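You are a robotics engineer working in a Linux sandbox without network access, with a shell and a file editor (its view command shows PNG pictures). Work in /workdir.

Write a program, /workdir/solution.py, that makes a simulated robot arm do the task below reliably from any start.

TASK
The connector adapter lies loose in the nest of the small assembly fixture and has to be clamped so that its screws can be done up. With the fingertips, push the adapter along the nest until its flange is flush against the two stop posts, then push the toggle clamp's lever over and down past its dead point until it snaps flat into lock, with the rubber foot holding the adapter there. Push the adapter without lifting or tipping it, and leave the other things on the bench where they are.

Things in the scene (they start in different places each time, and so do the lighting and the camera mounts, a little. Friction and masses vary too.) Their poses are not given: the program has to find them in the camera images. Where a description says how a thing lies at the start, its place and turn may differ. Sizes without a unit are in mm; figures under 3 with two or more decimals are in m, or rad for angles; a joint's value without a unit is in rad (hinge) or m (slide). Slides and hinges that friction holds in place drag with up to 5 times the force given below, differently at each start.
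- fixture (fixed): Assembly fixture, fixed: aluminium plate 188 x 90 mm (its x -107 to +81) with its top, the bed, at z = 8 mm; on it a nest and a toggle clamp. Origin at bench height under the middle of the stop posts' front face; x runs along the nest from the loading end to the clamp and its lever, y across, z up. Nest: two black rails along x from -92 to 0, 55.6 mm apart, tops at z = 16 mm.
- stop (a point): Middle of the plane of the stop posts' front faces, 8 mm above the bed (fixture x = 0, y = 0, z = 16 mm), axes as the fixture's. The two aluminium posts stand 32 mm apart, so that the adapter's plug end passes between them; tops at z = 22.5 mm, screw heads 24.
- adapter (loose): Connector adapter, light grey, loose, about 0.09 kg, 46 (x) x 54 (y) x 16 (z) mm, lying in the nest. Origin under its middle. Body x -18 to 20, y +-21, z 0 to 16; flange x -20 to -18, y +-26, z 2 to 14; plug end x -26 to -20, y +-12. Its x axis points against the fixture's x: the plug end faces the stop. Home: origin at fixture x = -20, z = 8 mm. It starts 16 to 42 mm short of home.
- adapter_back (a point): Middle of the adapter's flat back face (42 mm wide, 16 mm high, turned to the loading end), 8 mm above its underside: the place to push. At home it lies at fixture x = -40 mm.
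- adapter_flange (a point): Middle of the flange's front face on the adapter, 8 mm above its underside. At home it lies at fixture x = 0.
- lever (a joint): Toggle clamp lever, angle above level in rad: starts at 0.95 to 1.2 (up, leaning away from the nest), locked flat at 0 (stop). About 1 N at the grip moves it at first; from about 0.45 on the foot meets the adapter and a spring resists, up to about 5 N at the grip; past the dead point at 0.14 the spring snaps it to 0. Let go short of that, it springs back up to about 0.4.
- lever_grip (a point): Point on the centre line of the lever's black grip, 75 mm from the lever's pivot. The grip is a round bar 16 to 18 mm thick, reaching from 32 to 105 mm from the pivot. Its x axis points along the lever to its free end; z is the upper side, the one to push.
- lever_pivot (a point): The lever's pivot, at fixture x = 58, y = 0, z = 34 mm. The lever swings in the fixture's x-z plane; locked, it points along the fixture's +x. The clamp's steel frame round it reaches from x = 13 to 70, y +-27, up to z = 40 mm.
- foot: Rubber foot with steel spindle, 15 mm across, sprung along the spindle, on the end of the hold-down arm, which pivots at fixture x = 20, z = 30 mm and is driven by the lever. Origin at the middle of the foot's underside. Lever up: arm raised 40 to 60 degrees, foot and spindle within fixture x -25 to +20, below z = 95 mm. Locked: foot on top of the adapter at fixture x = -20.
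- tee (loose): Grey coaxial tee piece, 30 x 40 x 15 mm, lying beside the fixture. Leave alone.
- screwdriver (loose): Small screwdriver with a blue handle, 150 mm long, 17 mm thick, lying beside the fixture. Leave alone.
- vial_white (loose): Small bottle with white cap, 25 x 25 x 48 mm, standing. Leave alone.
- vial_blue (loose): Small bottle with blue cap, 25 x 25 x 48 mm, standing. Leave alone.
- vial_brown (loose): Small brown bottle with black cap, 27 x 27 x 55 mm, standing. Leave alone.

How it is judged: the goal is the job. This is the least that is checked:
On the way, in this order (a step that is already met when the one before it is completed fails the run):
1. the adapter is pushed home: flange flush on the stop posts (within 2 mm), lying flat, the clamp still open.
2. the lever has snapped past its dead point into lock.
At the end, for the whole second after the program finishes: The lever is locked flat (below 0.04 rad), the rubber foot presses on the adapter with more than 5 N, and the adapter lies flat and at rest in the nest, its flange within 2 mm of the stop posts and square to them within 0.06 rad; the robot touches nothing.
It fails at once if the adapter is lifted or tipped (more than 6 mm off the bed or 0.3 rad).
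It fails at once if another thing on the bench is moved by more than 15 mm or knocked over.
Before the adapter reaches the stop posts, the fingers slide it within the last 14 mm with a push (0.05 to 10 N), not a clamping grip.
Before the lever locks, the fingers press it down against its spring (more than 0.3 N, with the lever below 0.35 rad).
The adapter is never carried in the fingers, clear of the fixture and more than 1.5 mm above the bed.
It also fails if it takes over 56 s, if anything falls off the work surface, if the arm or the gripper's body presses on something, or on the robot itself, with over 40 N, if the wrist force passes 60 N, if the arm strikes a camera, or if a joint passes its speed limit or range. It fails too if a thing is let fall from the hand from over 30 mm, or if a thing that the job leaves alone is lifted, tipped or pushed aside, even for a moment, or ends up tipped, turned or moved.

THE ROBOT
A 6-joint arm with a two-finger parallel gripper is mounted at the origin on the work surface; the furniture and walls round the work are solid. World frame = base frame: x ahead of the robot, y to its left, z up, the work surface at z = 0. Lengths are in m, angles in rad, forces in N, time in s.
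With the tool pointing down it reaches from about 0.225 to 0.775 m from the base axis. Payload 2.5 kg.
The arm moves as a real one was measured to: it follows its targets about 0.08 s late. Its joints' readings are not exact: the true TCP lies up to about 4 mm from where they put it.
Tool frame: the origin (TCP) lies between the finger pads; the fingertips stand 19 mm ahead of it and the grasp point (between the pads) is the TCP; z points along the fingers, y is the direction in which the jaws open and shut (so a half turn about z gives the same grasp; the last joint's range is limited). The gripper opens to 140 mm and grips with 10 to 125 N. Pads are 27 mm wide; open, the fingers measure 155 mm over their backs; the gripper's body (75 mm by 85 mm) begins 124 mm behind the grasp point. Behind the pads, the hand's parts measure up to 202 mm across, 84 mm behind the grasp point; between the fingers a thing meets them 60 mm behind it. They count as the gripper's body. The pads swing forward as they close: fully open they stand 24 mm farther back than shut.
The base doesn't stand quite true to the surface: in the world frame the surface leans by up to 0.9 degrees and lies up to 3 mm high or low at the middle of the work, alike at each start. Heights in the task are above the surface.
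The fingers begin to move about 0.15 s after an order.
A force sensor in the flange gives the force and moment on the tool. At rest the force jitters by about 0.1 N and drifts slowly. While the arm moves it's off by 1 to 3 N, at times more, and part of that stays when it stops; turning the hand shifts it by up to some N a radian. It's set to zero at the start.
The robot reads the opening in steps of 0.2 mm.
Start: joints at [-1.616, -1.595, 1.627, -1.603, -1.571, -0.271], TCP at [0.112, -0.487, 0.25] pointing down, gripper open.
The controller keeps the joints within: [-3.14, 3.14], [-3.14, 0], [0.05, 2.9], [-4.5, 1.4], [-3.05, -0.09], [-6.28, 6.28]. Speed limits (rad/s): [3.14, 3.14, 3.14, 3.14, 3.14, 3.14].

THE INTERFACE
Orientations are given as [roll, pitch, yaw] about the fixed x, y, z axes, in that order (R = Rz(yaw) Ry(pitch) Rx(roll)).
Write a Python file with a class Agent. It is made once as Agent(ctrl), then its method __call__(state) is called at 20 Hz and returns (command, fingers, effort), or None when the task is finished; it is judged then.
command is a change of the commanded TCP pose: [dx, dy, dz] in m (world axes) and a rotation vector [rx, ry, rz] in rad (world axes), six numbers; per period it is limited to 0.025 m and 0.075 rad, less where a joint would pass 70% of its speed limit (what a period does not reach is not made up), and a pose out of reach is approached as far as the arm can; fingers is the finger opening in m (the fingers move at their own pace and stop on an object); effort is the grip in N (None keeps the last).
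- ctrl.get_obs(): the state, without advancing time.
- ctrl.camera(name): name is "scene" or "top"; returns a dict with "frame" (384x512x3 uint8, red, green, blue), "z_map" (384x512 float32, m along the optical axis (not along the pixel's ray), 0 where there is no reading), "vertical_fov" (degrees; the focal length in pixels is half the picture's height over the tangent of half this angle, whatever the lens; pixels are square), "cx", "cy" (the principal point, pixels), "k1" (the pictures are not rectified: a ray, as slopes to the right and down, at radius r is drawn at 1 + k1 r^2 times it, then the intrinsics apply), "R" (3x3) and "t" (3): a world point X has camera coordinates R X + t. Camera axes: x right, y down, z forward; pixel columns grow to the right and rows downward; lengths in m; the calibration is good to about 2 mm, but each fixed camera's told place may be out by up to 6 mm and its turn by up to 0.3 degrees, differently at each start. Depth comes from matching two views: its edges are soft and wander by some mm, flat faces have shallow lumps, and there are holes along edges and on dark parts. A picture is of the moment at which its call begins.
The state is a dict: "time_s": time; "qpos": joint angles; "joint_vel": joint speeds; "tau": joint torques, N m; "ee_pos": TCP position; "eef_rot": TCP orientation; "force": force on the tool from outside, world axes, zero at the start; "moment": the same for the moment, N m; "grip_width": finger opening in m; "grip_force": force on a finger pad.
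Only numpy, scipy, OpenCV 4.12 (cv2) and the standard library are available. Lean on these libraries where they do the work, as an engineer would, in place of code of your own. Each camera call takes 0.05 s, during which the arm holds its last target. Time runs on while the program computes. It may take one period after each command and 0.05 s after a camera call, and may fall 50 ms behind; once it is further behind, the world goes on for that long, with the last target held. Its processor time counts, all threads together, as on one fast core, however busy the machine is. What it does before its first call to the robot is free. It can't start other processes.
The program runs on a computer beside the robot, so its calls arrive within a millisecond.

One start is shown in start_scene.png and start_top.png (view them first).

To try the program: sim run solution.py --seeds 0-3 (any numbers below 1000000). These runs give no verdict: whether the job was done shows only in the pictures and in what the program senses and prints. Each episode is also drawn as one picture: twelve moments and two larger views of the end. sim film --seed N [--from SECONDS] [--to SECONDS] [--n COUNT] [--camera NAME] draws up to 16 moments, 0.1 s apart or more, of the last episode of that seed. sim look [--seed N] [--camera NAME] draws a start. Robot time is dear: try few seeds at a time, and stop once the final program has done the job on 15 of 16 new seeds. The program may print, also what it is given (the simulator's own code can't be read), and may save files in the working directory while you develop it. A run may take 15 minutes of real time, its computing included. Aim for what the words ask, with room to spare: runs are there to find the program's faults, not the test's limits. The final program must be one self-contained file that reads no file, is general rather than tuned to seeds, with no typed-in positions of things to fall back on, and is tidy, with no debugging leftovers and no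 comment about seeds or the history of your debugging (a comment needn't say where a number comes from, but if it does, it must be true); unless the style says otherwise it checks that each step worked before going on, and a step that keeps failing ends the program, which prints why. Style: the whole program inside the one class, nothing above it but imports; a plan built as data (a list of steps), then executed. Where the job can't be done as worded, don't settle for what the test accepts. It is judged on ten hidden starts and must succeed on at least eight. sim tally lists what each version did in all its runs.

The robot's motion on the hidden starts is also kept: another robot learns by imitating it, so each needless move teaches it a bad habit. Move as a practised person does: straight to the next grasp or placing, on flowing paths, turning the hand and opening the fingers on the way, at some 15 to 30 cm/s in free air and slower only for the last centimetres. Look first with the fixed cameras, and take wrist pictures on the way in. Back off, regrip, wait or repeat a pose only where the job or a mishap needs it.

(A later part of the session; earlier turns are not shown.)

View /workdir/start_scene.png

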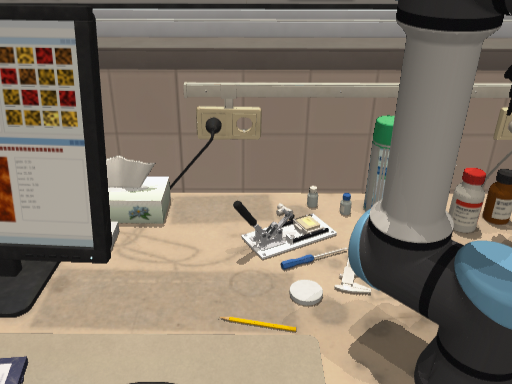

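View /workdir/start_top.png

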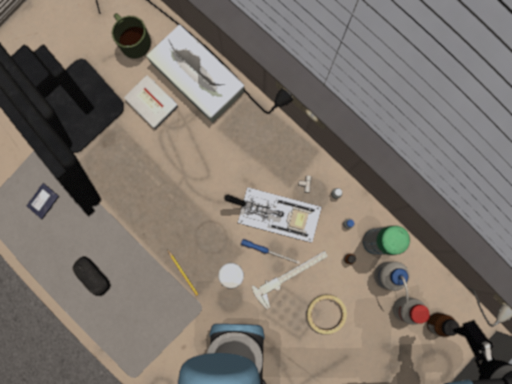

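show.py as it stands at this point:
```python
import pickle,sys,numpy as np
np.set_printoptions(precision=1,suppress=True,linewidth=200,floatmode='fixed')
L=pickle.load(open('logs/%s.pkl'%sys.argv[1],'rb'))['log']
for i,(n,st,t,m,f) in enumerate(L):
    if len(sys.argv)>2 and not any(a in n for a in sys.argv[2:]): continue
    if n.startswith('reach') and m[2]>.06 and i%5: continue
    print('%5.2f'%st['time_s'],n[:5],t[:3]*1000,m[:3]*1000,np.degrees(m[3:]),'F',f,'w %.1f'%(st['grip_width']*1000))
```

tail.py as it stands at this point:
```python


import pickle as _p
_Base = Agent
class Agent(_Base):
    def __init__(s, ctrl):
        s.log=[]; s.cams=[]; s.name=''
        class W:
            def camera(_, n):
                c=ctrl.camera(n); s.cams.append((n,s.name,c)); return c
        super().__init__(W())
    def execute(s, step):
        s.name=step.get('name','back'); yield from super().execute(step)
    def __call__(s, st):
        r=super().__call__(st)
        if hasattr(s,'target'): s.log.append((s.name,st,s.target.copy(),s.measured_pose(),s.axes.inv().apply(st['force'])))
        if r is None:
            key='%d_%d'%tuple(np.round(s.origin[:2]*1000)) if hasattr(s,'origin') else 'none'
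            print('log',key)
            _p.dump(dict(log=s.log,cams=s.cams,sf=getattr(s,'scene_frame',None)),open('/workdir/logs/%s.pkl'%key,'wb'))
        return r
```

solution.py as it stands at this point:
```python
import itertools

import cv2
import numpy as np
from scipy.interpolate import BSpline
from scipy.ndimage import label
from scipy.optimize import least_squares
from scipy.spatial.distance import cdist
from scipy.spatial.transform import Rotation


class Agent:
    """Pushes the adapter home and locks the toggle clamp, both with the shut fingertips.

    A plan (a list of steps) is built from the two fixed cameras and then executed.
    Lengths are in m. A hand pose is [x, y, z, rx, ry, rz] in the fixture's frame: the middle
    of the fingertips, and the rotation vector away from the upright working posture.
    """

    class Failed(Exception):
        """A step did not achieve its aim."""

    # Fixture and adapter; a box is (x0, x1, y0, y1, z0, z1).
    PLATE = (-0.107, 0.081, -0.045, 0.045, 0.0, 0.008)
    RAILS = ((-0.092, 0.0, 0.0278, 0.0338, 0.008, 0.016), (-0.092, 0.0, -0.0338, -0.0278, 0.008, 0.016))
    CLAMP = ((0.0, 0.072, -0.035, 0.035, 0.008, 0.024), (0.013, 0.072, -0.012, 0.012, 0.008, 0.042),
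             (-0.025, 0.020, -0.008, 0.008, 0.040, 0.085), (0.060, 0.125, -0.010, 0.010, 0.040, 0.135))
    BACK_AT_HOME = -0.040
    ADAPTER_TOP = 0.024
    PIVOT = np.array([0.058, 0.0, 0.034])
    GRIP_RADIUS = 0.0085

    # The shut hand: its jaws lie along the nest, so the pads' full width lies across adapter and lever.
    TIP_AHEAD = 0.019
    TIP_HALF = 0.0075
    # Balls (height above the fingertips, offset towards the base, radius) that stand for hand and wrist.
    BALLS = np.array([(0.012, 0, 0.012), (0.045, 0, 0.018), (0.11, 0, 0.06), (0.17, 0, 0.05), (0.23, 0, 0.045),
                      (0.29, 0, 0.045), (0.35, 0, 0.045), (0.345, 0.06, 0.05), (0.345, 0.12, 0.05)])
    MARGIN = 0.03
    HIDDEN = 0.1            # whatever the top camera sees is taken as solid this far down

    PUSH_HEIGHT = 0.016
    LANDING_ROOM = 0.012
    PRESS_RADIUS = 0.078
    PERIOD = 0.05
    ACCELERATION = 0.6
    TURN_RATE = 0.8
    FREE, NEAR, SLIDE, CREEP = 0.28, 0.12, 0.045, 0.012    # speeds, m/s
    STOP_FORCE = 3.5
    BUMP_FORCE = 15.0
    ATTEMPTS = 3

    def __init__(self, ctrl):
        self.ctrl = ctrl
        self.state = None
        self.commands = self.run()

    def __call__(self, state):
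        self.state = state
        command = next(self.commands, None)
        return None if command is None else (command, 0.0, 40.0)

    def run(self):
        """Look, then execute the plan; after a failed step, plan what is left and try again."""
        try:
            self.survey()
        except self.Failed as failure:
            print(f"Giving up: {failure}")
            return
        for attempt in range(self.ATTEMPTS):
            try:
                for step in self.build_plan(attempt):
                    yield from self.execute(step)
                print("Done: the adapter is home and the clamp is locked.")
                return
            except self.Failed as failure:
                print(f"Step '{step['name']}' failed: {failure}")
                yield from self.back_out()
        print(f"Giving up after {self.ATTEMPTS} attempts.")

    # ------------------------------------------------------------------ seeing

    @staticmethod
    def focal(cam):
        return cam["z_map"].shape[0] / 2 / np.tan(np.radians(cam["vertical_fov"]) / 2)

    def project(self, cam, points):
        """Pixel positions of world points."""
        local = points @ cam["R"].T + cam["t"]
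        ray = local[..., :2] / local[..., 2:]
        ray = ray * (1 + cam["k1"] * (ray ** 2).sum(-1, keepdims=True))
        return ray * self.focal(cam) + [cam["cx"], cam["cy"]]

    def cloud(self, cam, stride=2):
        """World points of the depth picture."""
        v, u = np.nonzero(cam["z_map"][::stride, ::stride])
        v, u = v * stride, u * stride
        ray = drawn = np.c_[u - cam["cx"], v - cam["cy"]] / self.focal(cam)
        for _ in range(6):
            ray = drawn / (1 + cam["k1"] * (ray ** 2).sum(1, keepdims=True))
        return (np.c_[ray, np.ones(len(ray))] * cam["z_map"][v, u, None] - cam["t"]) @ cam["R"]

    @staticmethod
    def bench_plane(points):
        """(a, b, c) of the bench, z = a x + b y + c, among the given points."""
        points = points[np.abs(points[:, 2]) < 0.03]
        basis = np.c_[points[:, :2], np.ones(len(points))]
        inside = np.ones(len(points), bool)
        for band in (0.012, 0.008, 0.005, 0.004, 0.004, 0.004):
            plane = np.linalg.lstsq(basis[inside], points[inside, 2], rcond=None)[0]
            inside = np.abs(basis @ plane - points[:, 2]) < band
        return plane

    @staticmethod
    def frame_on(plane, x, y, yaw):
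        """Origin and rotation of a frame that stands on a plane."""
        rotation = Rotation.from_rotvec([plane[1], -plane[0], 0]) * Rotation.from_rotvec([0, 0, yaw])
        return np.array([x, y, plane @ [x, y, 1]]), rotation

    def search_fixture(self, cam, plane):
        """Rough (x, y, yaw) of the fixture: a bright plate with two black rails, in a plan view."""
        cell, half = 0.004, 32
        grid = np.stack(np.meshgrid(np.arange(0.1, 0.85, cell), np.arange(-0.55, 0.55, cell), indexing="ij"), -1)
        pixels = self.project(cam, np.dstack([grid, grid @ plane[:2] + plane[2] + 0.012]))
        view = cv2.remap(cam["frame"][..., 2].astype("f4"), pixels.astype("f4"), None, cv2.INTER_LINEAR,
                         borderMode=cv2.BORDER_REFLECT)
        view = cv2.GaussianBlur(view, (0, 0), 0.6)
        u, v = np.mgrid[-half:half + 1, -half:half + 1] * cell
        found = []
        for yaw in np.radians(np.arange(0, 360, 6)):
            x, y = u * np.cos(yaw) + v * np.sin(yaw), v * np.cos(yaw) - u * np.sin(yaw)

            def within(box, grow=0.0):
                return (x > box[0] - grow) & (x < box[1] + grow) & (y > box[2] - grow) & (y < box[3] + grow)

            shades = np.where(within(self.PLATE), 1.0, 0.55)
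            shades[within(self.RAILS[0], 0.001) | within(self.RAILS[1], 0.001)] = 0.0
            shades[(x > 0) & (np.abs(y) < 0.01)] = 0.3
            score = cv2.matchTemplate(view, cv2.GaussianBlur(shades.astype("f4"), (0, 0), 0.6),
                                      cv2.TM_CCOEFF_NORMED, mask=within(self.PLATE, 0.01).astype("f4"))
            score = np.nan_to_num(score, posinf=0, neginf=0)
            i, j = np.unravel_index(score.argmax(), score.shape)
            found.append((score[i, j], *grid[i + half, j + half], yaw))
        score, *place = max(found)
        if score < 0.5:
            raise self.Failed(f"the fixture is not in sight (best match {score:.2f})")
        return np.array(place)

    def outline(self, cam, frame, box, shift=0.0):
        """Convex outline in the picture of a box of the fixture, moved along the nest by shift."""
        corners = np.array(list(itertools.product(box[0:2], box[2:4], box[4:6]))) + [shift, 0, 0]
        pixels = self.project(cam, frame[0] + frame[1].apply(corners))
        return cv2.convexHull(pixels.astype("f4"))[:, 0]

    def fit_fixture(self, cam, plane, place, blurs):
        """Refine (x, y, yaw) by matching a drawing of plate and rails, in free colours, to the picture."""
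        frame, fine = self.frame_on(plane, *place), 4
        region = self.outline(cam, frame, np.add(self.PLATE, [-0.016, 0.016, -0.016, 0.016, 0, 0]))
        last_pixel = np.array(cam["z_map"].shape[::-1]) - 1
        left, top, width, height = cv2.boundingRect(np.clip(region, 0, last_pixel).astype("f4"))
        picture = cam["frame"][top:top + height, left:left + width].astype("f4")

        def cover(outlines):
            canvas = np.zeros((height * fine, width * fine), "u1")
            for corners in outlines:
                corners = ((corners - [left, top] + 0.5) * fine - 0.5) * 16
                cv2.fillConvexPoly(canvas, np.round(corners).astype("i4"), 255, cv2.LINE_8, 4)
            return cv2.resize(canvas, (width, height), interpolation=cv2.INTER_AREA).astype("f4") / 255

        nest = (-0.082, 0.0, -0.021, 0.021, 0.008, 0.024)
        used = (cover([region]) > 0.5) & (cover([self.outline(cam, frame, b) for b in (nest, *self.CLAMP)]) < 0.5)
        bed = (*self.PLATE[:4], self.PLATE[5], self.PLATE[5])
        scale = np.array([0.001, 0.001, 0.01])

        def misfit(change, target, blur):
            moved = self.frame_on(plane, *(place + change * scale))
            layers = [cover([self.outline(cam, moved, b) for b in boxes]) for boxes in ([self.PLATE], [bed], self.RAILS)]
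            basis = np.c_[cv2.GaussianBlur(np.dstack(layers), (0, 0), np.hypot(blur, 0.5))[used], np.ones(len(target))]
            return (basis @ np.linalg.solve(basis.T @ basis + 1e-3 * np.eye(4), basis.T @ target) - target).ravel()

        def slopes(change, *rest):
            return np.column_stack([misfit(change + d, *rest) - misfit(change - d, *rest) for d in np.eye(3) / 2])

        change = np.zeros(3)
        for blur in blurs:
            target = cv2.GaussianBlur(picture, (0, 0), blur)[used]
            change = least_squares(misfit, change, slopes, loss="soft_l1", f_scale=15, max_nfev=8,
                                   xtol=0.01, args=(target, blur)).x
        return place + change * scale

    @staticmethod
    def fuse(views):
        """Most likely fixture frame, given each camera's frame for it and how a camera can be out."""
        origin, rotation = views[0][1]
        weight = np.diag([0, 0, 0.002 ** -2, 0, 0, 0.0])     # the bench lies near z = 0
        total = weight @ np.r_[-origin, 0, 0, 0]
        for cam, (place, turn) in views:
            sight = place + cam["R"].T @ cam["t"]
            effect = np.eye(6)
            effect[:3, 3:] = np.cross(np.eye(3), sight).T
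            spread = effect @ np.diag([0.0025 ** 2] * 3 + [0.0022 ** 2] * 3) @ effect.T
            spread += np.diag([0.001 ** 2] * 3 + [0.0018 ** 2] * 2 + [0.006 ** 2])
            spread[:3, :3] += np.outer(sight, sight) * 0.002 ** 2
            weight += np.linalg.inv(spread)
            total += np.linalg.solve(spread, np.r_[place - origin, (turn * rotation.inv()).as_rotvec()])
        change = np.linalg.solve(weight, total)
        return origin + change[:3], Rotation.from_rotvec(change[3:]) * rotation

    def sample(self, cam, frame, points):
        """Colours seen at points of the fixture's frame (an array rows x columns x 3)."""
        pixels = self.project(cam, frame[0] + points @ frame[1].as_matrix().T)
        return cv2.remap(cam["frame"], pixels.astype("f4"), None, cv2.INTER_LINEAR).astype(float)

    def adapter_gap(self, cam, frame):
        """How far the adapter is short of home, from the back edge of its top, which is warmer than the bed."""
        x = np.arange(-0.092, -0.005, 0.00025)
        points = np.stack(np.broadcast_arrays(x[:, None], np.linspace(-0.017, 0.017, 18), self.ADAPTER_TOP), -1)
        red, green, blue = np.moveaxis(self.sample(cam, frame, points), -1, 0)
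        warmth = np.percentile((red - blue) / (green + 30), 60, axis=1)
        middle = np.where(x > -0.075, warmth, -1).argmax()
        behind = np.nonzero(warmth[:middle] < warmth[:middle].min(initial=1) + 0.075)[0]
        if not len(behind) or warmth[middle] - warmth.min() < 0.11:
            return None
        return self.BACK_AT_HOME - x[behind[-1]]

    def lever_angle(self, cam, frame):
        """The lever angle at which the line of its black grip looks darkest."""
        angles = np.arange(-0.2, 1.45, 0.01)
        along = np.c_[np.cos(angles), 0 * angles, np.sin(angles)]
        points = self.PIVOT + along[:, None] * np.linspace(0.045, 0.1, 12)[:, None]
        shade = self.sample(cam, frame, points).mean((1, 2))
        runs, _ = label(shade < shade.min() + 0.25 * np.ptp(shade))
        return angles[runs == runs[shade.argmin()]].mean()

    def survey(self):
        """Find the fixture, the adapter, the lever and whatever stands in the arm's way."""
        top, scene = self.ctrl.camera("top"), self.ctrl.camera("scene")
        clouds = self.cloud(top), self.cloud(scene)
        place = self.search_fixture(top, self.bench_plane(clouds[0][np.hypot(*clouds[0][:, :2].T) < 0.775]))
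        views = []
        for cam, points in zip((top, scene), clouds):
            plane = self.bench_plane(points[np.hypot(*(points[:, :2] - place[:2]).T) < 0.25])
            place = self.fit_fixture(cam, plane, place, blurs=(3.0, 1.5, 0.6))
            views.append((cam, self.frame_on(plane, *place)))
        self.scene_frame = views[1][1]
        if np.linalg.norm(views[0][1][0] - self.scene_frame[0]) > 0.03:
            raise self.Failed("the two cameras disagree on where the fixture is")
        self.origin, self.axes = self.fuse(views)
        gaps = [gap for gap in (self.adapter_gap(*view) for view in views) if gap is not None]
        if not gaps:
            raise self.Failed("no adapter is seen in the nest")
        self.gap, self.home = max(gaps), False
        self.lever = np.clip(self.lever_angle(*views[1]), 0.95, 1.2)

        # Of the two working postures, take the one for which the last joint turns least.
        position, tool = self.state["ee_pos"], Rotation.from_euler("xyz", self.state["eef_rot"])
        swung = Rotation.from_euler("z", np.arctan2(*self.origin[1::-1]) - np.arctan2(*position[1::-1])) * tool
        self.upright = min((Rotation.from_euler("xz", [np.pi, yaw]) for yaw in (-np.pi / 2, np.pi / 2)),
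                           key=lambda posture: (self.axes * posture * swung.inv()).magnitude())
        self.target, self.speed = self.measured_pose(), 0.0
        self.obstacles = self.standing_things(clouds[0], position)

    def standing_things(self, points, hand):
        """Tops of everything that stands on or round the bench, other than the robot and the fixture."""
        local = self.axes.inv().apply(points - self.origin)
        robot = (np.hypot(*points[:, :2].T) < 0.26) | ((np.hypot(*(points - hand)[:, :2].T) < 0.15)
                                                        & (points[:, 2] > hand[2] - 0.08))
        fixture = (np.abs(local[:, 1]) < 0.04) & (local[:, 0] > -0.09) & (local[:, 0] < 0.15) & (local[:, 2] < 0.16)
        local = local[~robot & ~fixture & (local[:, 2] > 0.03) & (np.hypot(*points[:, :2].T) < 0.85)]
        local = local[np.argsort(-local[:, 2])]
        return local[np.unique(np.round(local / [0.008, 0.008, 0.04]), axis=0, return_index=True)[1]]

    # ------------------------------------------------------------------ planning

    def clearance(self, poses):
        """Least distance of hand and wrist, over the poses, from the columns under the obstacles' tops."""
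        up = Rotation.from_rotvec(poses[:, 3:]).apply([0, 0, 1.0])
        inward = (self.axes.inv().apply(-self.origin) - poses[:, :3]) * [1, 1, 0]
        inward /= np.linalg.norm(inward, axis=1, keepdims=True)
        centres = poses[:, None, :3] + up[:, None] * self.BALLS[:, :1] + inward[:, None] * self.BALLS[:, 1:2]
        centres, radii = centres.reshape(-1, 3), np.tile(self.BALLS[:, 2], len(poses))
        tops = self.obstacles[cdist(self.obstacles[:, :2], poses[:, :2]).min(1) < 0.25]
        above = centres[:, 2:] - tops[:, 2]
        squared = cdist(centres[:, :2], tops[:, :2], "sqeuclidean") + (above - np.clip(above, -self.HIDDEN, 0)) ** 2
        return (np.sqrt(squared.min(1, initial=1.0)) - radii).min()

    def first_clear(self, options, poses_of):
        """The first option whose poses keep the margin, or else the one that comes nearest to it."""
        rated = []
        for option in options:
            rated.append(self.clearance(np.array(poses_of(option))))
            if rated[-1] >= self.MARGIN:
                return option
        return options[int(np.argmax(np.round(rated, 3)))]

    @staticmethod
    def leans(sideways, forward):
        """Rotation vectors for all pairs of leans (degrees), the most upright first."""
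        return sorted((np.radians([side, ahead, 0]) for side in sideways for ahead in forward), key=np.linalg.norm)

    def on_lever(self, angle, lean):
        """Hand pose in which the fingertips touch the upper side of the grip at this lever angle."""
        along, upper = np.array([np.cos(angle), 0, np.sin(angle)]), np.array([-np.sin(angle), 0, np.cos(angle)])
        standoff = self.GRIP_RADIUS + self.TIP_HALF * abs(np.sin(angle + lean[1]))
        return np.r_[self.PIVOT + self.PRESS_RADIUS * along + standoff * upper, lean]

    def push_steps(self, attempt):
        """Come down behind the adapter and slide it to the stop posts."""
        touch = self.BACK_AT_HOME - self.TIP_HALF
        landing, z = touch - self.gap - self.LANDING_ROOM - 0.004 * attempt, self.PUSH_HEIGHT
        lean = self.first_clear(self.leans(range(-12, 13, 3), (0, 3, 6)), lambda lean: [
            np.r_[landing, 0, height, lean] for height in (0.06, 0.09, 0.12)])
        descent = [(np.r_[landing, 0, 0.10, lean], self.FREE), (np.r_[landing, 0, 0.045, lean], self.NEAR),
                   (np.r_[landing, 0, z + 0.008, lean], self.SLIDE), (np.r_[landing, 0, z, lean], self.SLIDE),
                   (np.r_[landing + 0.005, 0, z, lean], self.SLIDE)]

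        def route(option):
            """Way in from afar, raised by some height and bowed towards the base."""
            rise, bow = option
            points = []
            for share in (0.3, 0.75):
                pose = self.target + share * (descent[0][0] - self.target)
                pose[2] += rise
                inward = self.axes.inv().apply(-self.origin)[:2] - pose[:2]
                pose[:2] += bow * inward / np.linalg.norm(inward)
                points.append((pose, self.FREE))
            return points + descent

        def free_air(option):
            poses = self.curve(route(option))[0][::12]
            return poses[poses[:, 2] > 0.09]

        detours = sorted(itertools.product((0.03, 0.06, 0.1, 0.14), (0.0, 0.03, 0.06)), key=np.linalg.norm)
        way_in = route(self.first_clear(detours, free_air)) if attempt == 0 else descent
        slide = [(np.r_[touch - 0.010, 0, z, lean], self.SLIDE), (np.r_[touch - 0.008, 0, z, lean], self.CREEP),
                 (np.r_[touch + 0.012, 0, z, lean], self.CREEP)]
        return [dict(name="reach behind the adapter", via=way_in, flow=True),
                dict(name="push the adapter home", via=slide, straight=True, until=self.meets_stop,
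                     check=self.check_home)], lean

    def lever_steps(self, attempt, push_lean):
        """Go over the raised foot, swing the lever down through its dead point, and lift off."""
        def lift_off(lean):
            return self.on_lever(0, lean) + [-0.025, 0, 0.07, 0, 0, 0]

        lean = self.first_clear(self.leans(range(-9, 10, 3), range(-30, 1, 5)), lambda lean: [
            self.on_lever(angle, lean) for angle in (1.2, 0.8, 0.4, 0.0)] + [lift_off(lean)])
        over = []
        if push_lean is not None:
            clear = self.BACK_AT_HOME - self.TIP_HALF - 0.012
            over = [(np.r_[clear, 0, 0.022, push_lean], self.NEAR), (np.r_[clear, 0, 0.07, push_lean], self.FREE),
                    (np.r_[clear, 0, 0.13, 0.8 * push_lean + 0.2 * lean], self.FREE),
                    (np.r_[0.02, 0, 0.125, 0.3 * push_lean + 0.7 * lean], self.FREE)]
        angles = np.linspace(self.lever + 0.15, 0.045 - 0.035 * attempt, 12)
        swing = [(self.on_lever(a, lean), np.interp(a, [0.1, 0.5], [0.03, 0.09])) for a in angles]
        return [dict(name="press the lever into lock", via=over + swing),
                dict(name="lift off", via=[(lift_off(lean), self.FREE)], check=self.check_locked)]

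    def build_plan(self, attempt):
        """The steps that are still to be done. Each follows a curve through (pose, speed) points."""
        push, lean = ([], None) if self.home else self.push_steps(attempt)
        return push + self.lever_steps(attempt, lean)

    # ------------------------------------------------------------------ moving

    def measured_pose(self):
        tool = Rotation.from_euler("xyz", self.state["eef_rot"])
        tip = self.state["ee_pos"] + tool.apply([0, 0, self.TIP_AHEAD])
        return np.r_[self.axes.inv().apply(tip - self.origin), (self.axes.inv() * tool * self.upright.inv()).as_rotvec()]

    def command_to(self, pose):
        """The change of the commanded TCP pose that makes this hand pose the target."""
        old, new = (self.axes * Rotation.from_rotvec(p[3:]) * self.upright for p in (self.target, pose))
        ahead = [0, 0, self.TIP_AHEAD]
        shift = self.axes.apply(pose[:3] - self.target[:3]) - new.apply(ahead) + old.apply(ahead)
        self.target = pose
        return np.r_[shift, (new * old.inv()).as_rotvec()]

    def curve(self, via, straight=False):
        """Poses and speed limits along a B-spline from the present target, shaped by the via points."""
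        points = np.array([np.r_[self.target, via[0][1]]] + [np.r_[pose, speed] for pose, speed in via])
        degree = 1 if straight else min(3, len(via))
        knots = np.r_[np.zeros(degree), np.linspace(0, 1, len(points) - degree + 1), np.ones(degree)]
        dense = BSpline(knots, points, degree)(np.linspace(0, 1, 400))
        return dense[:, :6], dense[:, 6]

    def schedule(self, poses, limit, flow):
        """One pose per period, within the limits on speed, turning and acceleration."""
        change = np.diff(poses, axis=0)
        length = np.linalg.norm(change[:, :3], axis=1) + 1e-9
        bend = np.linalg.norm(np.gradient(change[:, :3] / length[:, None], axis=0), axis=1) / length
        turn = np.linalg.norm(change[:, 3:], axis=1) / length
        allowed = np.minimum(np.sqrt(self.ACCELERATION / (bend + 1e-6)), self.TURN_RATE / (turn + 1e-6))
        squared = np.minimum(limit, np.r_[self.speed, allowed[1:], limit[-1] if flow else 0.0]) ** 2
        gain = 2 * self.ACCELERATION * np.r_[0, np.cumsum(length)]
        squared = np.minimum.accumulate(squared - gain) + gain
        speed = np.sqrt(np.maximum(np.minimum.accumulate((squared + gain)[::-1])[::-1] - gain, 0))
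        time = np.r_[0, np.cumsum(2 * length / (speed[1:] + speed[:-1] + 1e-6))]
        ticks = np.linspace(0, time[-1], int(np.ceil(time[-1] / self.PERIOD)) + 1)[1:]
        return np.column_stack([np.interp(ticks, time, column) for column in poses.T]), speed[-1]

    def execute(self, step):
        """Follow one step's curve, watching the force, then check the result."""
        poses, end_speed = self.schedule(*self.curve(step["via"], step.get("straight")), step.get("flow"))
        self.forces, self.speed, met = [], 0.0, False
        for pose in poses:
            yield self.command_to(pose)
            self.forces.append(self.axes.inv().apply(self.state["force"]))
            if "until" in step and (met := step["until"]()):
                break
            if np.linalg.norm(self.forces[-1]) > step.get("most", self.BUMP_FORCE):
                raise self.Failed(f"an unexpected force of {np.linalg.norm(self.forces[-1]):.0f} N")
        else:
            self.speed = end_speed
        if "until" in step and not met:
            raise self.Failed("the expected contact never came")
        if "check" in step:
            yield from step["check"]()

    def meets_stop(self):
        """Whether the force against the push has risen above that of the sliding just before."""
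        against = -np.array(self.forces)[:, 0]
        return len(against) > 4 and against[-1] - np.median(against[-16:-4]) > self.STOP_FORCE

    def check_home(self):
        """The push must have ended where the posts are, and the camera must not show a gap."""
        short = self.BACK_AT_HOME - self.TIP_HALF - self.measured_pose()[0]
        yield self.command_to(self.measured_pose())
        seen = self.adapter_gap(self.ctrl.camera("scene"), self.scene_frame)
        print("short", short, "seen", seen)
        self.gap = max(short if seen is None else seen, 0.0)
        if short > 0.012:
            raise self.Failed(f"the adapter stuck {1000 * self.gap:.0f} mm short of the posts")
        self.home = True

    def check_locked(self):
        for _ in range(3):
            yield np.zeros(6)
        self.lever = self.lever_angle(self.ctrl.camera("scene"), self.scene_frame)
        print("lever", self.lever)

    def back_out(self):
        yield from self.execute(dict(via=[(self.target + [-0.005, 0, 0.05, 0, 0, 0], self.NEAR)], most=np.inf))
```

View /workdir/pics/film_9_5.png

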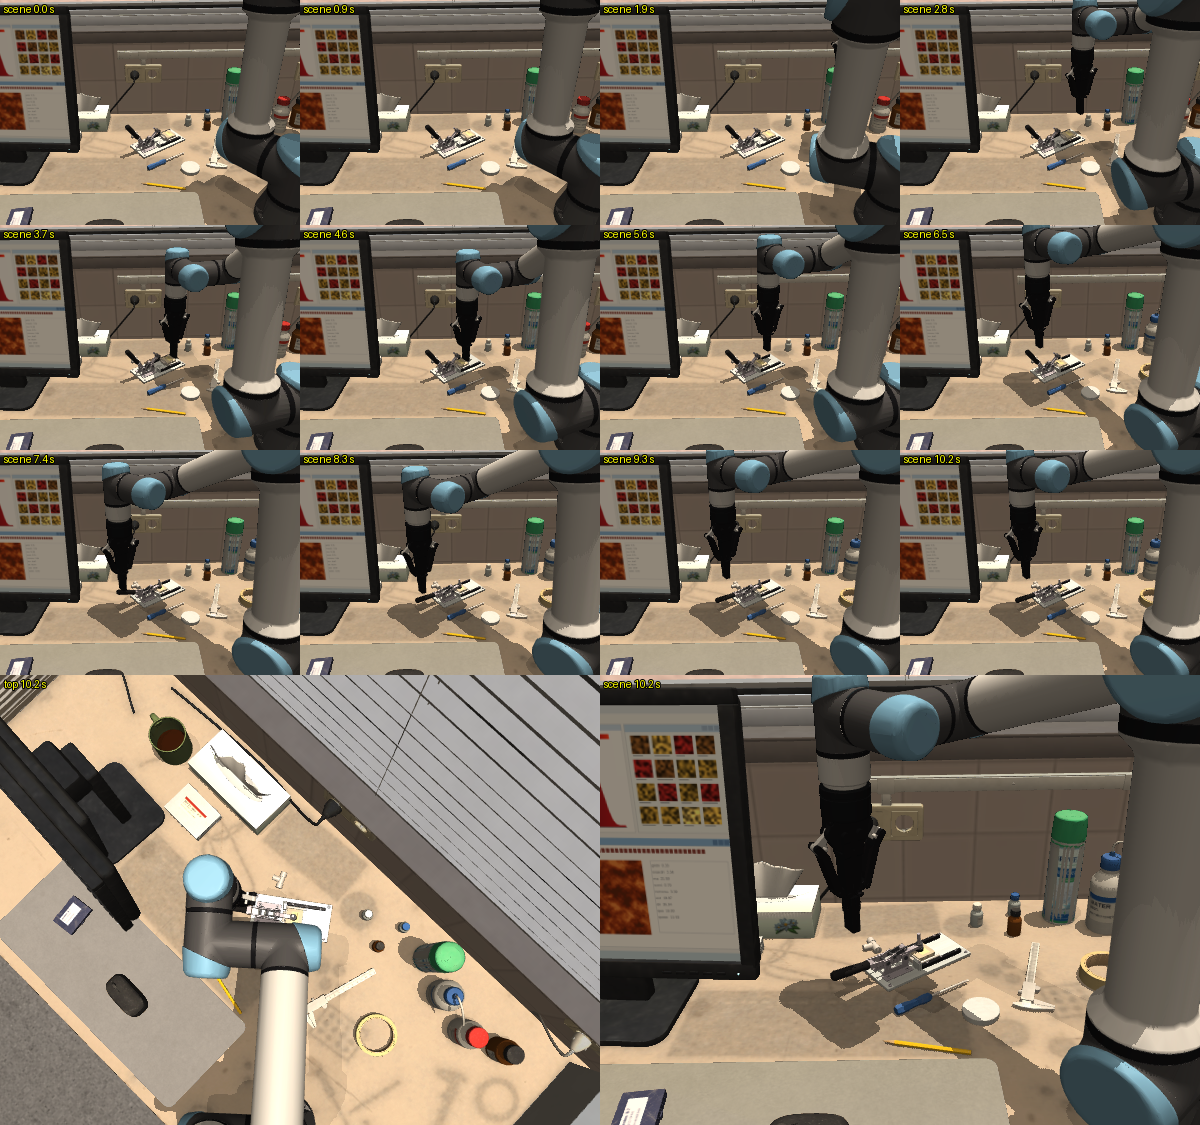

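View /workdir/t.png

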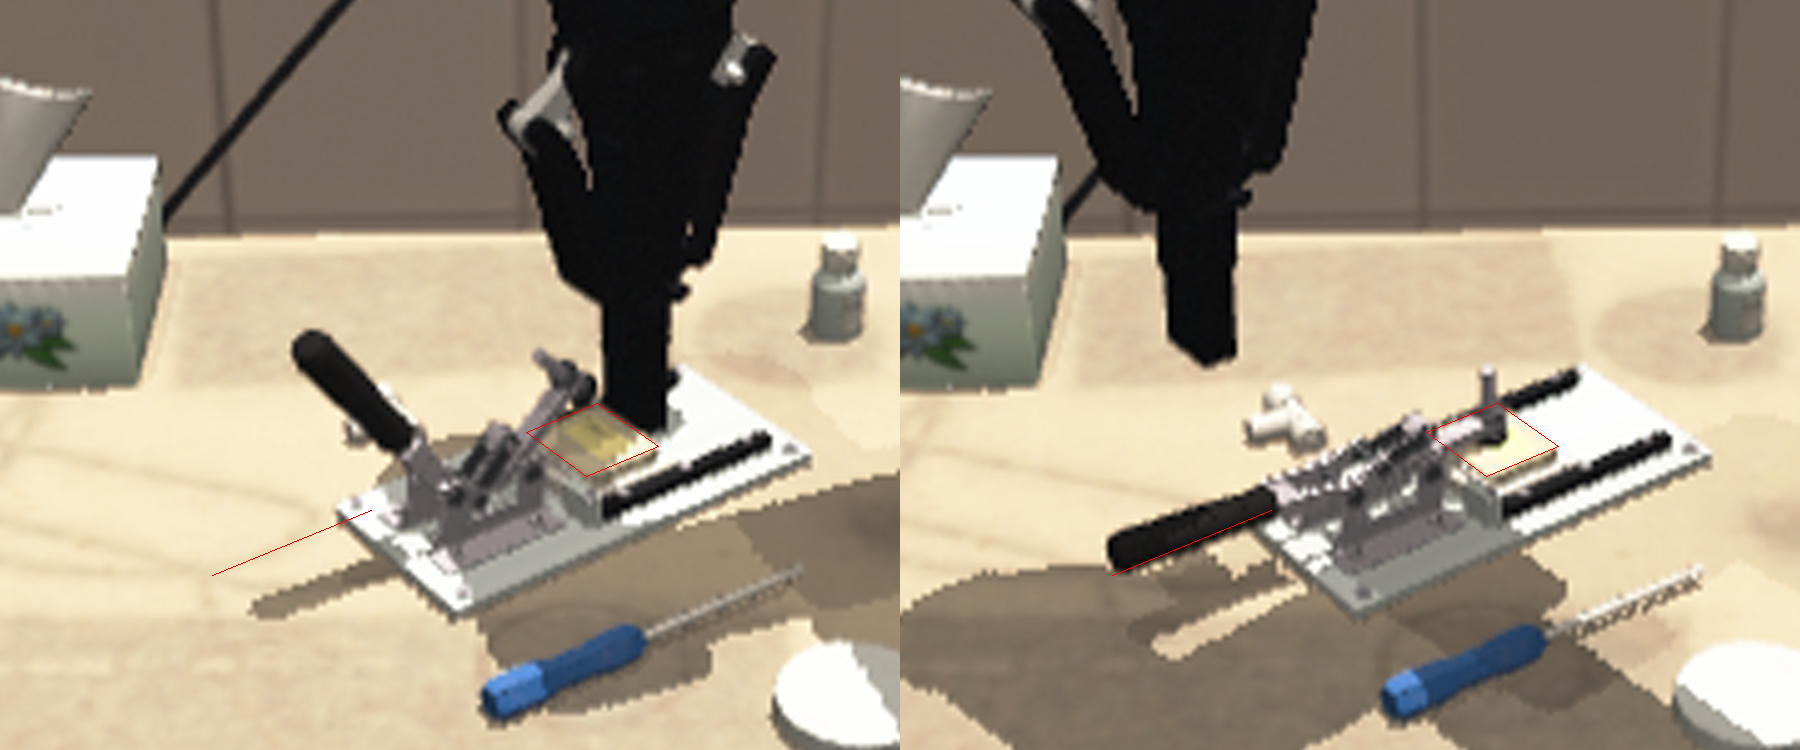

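```bash
cd /workdir; cat > v3.py <<'E'
import pickle,sys,numpy as np,cv2
from solution import Agent
A=Agent.__new__(Agent)
D=pickle.load(open('logs/%s.pkl'%sys.argv[1],'rb'));f=D['sf'];r=[]
cs=[q[2] for q in D['cams'] if q[0]=='scene']
for c in cs[:3]:
    x=np.arange(-.08,.2,.0004);z=np.arange(.19,-.0,-.0004)
    im=A.sample(c,f,np.stack(np.broadcast_arrays(x[None],0,z[:,None]),-1)).astype('u1').copy()
    P=lambda a,b:(int((a+.08)/.0004),int((.19-b)/.0004))
    for zz in(.034,.008,.024):cv2.line(im,P(-.08,zz),P(.2,zz),(255,0,0))
    cv2.circle(im,P(.058,.034),4,(0,255,0));cv2.circle(im,P(.058,.034),int(.105/.0004),(0,255,0))
    a=A.lever_angle(c,f);cv2.line(im,P(.058,.034),P(.058+.12*np.cos(a),.034+.12*np.sin(a)),(0,255,255))
    m=D['log'][-1][3];cv2.circle(im,P(m[0],m[2]),4,(255,0,255))
    r.append(im)
cv2.imwrite('t.png',np.hstack(r)[...,::-1])
E
python3 v3.py 481_-13; sim film --seed 5 --from 6.6 --to 8.2 --n 16
```

View /workdir/t.png

```text
picture: /workdir/pics/part_0_5.png
```

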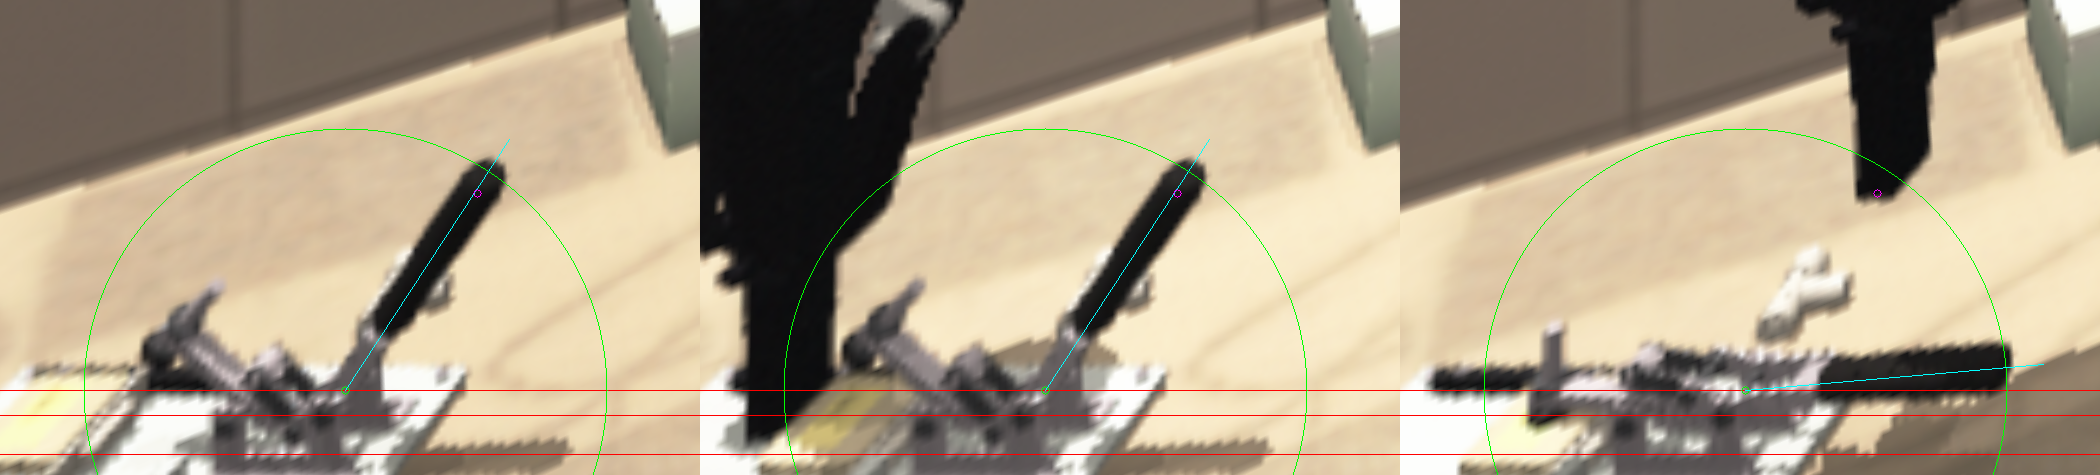

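```bash
cd /workdir; python3 - <<'E'
s=open('solution.py').read()
s=s.replace('''                dict(name="lift off"''','''                dict(name="seat", via=[(self.on_lever(-0.2, lean), 0.008)], straight=True, until=lambda: self.forces[-1][2]>6, check=self.snap),
                dict(name="lift off"''')
s+='''
    def snap(self):
        yield self.command_to(self.measured_pose())
        print('pressed',self.lever_angle(self.ctrl.camera("scene"), self.scene_frame))
'''
open('dev.py','w').write(s+open('tail.py').read())
E
sim run dev.py --seeds 5; python3 show.py 481_-13 seat; python3 -c "
s=open('v3.py').read().replace('cs[:3]','cs[1:]');exec(s)" 481_-13
```

View /workdir/t.png

```text
seed 5: ran (11.24 s, 0.49 s of it while the program computed)
  peaks (forces smoothed over 0.04 s; joint_speed as a share of its limit): {'wrist_N': 9.17, 'joint_speed': 0.21}
  printed:
    short 0.0027955444869933524 seen 0.0034999999999999545
    pressed 0.020000000000000188
    lever 0.005000000000000171
    Done: the adapter is home and the clamp is locked.
    log 481_-13
seed 5 drawn, picture: /workdir/pics/film_10_5.png
1 run
 7.99 seat [135.5   0.0  46.0] [135.2  -0.0  47.7] [-0.0  0.0 -0.0] F [-3.3  0.6 -0.0] w -0.0
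 8.04 seat [135.6   0.0  45.6] [135.4   0.0  46.7] [ 0.0  0.0 -0.0] F [-2.9  0.9  0.2] w -0.0
 8.09 seat [135.6   0.0  45.2] [135.5   0.0  46.2] [ 0.0  0.0 -0.0] F [-3.1  0.8  0.5] w -0.0
 8.14 seat [135.6   0.0  44.8] [135.5   0.0  45.7] [ 0.0  0.0 -0.0] F [-3.0  1.2  0.1] w -0.0
 8.19 seat [135.6   0.0  44.4] [135.6   0.0  45.4] [ 0.0  0.0 -0.0] F [-3.2  1.3  0.4] w -0.0
 8.24 seat [135.6   0.0  44.0] [135.6   0.0  45.0] [ 0.0  0.0 -0.0] F [-3.1  1.5  0.2] w -0.0
 8.29 seat [135.7   0.0  43.6] [135.6   0.0  44.6] [ 0.0  0.0 -0.0] F [-3.0  1.3  0.1] w -0.0
 8.34 seat [135.7   0.0  43.2] [135.6   0.0  44.2] [ 0.0  0.0 -0.0] F [-3.0  1.4  0.4] w -0.0
 8.39 seat [135.7   0.0  42.8] [135.6   0.0  43.8] [-0.0 -0.0 -0.0] F [-3.2  0.9  0.1] w -0.0
 8.44 seat [135.7   0.0  42.4] [135.7   0.0  43.4] [ 0.0  0.0 -0.0] F [-3.1  1.1  0.1] w -0.0
 8.49 seat [135.7   0.0  42.1] [135.7   0.0  43.0] [-0.0 -0.0 -0.0] F [-2.9  0.9 -0.0] w -0.0
 8.54 seat [135.8   0.0  41.7] [135.7   0.0  42.6] [ 0.0  0.0 -0.0] F [-2.6  1.1  0.3] w -0.0
 8.59 seat [135.8   0.0  41.3] [135.7   0.0  42.2] [-0.0  0.0 -0.0] F [-2.7  1.1  0.4] w -0.0
 8.64 seat [135.8   0.0  40.9] [135.8   0.0  41.8] [-0.0  0.0 -0.0] F [-2.9  0.9  0.3] w -0.0
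 8.69 seat [135.8   0.0  40.5] [135.8  -0.0  41.4] [-0.0  0.0 -0.0] F [-3.4  0.7  0.1] w -0.0
 8.74 seat [135.8   0.0  40.1] [135.8   0.0  41.0] [ 0.0  0.0 -0.0] F [-3.2  0.9  0.2] w -0.0
 8.79 seat [135.9   0.0  39.7] [135.8   0.0  40.6] [ 0.0  0.0 -0.0] F [-3.4  1.1  0.5] w -0.0
 8.84 seat [135.9   0.0  39.3] [135.8  -0.0  40.3] [-0.0 -0.0 -0.0] F [-3.6  2.2  4.3] w 0.0
 8.89 seat [135.9  -0.1  40.1] [135.9  -0.1  40.1] [-0.0 -0.0  0.0] F [-4.3  3.7  8.5] w 0.0
```

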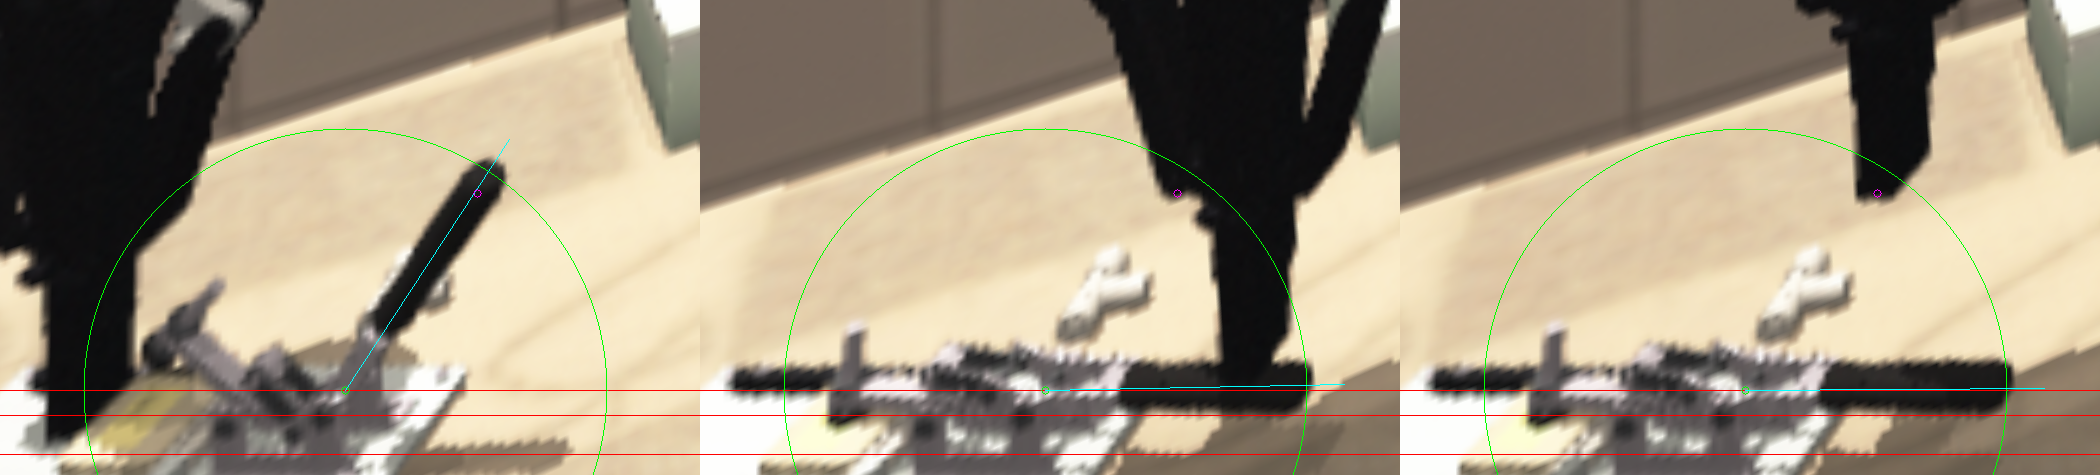

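```bash
cd /workdir; python3 - <<'E'
s=open('solution.py').read()
a=s.index('    def push_steps'); b=s.index('    # ------------------------------------------------------------------ moving')
s=s[:a]+'''    def way_in(self, descent):
        """Via points from afar to a descent, raised and bowed towards the base only as far as needed."""
        def route(detour):
            points = []
            for share in (0.3, 0.75):
                pose = self.target + share * (descent[0][0] - self.target)
                inward = self.axes.inv().apply(-self.origin)[:2] - pose[:2]
                pose[:3] += np.r_[detour[1] * inward / np.linalg.norm(inward), detour[0]]
                points.append((pose, self.FREE))
            return points + descent

        def in_free_air(detour):
            poses = self.curve(route(detour))[0][::6]
            return poses[poses[:, 2] > 0.09]

        if np.linalg.norm((descent[0][0] - self.target)[:2]) < 0.1:
            return descent
        detours = sorted(itertools.product((0.03, 0.06, 0.1, 0.14), (0.0, 0.03, 0.06)), key=np.linalg.norm)
        return route(self.first_clear(detours, in_free_air))

    def push_steps(self, attempt):
        """Come down behind the adapter and slide it on until the stop posts are felt."""
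        home = self.BACK_AT_HOME - self.TIP_HALF
        landing, z = home - self.gap - self.LANDING_ROOM - 0.004 * attempt, self.PUSH_HEIGHT
        lean = self.first_clear(self.leans(range(-12, 13, 3), (0, 3)), lambda lean: [
            np.r_[landing, 0, height, lean] for height in (0.06, 0.09, 0.12)])

        def at(x, height, speed):
            return np.r_[x, 0, height, lean], speed

        descent = [at(landing, 0.10, self.FREE), at(landing, 0.045, self.NEAR), at(landing, z + 0.008, self.SLIDE),
                   at(landing, z, self.SLIDE), at(landing + 0.005, z, self.SLIDE)]
        slide = [at(home - 0.012, z, self.SLIDE), at(home - 0.010, z, self.CREEP), at(home + 0.012, z, self.CREEP)]
        return [dict(name="reach behind the adapter", via=self.way_in(descent), flow=True),
                dict(name="push the adapter home", via=slide, straight=True, until=([-1, 0, 0], 3.5),
                     check=self.check_home)]

    def lever_steps(self, start):
        """Go over the raised foot, swing the lever down onto its stop, and lift off.

        Friction can hold the lever just past its dead point, so the fingers follow it all the way down.
        """
        def lifted(lean):
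            return self.on_lever(0, lean) + [-0.025, 0, 0.06, 0, 0, 0]

        lean = self.first_clear(self.leans(range(-6, 7, 3), range(-30, 1, 5)), lambda lean: [
            self.on_lever(angle, lean) for angle in (1.2, 0.8, 0.4, 0.0)] + [lifted(lean)])
        over = []
        if start[0] < 0:
            clear = self.BACK_AT_HOME - self.TIP_HALF - 0.014
            for x, z, share in ((clear, 0.022, 0), (clear, 0.07, 0), (clear, 0.13, 0.2), (0.02, 0.125, 0.7)):
                if z > start[2]:
                    over.append((np.r_[x, 0, z, start[3:] + share * (lean - start[3:])], self.FREE))
        swing = [(self.on_lever(angle, lean), np.interp(angle, [0.09, 0.2, 0.5], [self.CREEP, 0.05, 0.1]))
                 for angle in np.linspace(self.lever + 0.15, 0.09, 12)]
        return [dict(name="swing the lever over", via=over + swing, flow=True),
                dict(name="press the lever into lock", via=[(self.on_lever(-0.14, lean), self.CREEP)],
                     until=([0, 0, 1], 5.0)),
                dict(name="lift off", via=[(lifted(lean), self.FREE)], leaving=True, check=self.check_locked)]

    def build_plan(self, attempt):
        """The steps still to be done.

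        via: (pose, speed) points that shape the path; straight: join them by lines; flow: do not stop
        at the end; until: stop when the force in this direction rises by so many N; leaving: the step
        begins in contact; check: what must hold afterwards.
        """
        if self.home:
            return self.lever_steps(self.target)
        push = self.push_steps(attempt)
        return push + self.lever_steps(push[-1]["via"][-1][0])

    def retreat(self):
        """The step that frees the fingers after a failure."""
        pose = self.target + [-0.006, 0, max(0.11 - self.target[2], 0.01), 0, 0, 0]
        return dict(name="back out", via=[(pose, self.NEAR)], leaving=True)

'''+s[b:]
a=s.index('    def execute')
s=s[:a]+'''    def execute(self, step):
        """Follow one step's path, watching the force, then check the result."""
        poses, end_speed = self.schedule(*self.curve(step["via"], step.get("straight")), step.get("flow"))
        self.speed = 0.0
        for pose in poses:
            yield self.command_to(pose)
            self.forces.append(self.axes.inv().apply(self.state["force"]))
            if "until" in step and self.force_rise(step["until"][0]) > step["until"][1]:
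                yield self.command_to(self.measured_pose())
                break
            force = np.linalg.norm(self.forces[-1])
            if force > self.BUMP_FORCE and not step.get("leaving"):
                yield self.command_to(self.measured_pose())
                raise self.Failed(f"the hand met an unexpected force of {force:.0f} N")
        else:
            if "until" in step:
                raise self.Failed("the stop was not felt")
            self.speed = end_speed
        if "check" in step:
            step["check"]()

    # ------------------------------------------------------------------ checking

    def force_rise(self, direction):
        """Force in a direction above its level of a moment ago, which takes out the sensor's offset."""
        recent = np.array(self.forces[-14:]) @ direction
        return recent[-1] - np.median(recent[:-4])

    def check_home(self):
        """The push must have ended about where the posts are, and the camera must show no gap."""
        felt = self.BACK_AT_HOME - self.TIP_HALF - self.target[0]
        seen = self.adapter_gap(self.ctrl.camera("scene"), self.scene_frame)
        self.gap = max(felt, seen or 0.0)
        if felt > 0.012 or (seen or 0.0) > 0.006:
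            raise self.Failed(f"the adapter stopped about {1000 * self.gap:.0f} mm short of the posts")
        self.home = True

    def check_locked(self):
        """The camera must show the lever flat."""
        angle = self.lever_angle(self.ctrl.camera("scene"), self.scene_frame)
        if angle > 0.04:
            self.lever = max(angle, 0.5)
            raise self.Failed(f"the lever is still {angle:.2f} rad up")
'''
s=s.replace("yield from self.back_out()","yield from self.execute(self.retreat())")
s=s.replace("    STOP_FORCE = 3.5\n    BUMP_FORCE = 15.0","    BUMP_FORCE = 18.0")
s=s.replace("(command, 0.0, 40.0)","(command, 0.0, 20.0)")
s=s.replace("        self.state = None\n","        self.state = None\n        self.forces = []\n")
open('solution.py','w').write(s)
t=open('tail.py').read()
t=t.replace("    def __call__","""    def adapter_gap(s,*a):
        r=super().adapter_gap(*a); print('gap',r and round(r*1000,1),end='; '); return r
    def lever_angle(s,*a):
        r=super().lever_angle(*a); print('lever %.3f'%r,end='; '); return r
    def __call__""")
t=t.replace("yield from super().execute(step)","""yield from super().execute(step)
        if 'until' in step: print('\\n',s.name,np.round(s.target[:3]*1000,1),np.round(np.degrees(s.target[3:])),'nominal',round(1000*s.on_lever(0,s.target[3:])[2],1))""")
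t=t.replace("print('log',key)","print('log',key,'endgap',_Base.adapter_gap(s,s.cams[-1][2],s.scene_frame),'grip',st['grip_force'])")
open('tail.py','w').write(t)
E
cat solution.py tail.py > dev.py; sim run dev.py --seeds 6-7;  sim run dev.py --seeds 1
```

```text
seed 6: ran (11.22 s, 0.57 s of it while the program computed)
  peaks (forces smoothed over 0.04 s; joint_speed as a share of its limit): {'wrist_N': 7.63, 'joint_speed': 0.23}
  printed:
    gap 16.2; gap 16.2; lever 1.135; gap 5.5; 
     push the adapter home [-50.8   0.   16. ] [ 0.  0. -0.] nominal 42.5
    
     press the lever into lock [ 1.363e+02 -1.000e-01  3.760e+01] [  3. -10.   0.] nominal 43.8
    lever 0.030; Done: the adapter is home and the clamp is locked.
    log 538_103 endgap 0.0004999999999999519 grip 0.0
seed 7: ran (14.85 s, 0.5 s of it while the program computed)
  peaks (forces smoothed over 0.04 s; joint_speed as a share of its limit): {'wrist_N': 6.2, 'joint_speed': 0.21}
  printed:
    gap 35.2; gap 33.7; lever 1.160; gap 23.0; Step 'push the adapter home' failed: the adapter stopped about 23 mm short of the posts
    gap 23.0; Step 'push the adapter home' failed: the adapter stopped about 23 mm short of the posts
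    gap 25.7; Step 'push the adapter home' failed: the adapter stopped about 26 mm short of the posts
    Giving up after 3 attempts.
    log 579_-34 endgap 0.025749999999999974 grip 0.0
seed 6 drawn, picture: /workdir/pics/film_12_6.png
seed 7 drawn, picture: /workdir/pics/film_12_7.png
2 run
seed 1: ran (11.31 s, 0.51 s of it while the program computed)
  peaks (forces smoothed over 0.04 s; joint_speed as a share of its limit): {'wrist_N': 12.38, 'joint_speed': 0.21}
  printed:
    gap 33.5; gap 35.7; lever 1.110; gap 5.7; 
     push the adapter home [-51.   -0.   16.1] [-0.  0. -0.] nominal 42.5
    
     press the lever into lock [135.8  -0.2  40. ] [-0.  0.  0.] nominal 42.5
    lever 0.010; Done: the adapter is home and the clamp is locked.
    log 534_34 endgap 0.001749999999999953 grip 0.0
seed 1 drawn, picture: /workdir/pics/film_13_1.png
1 run
```

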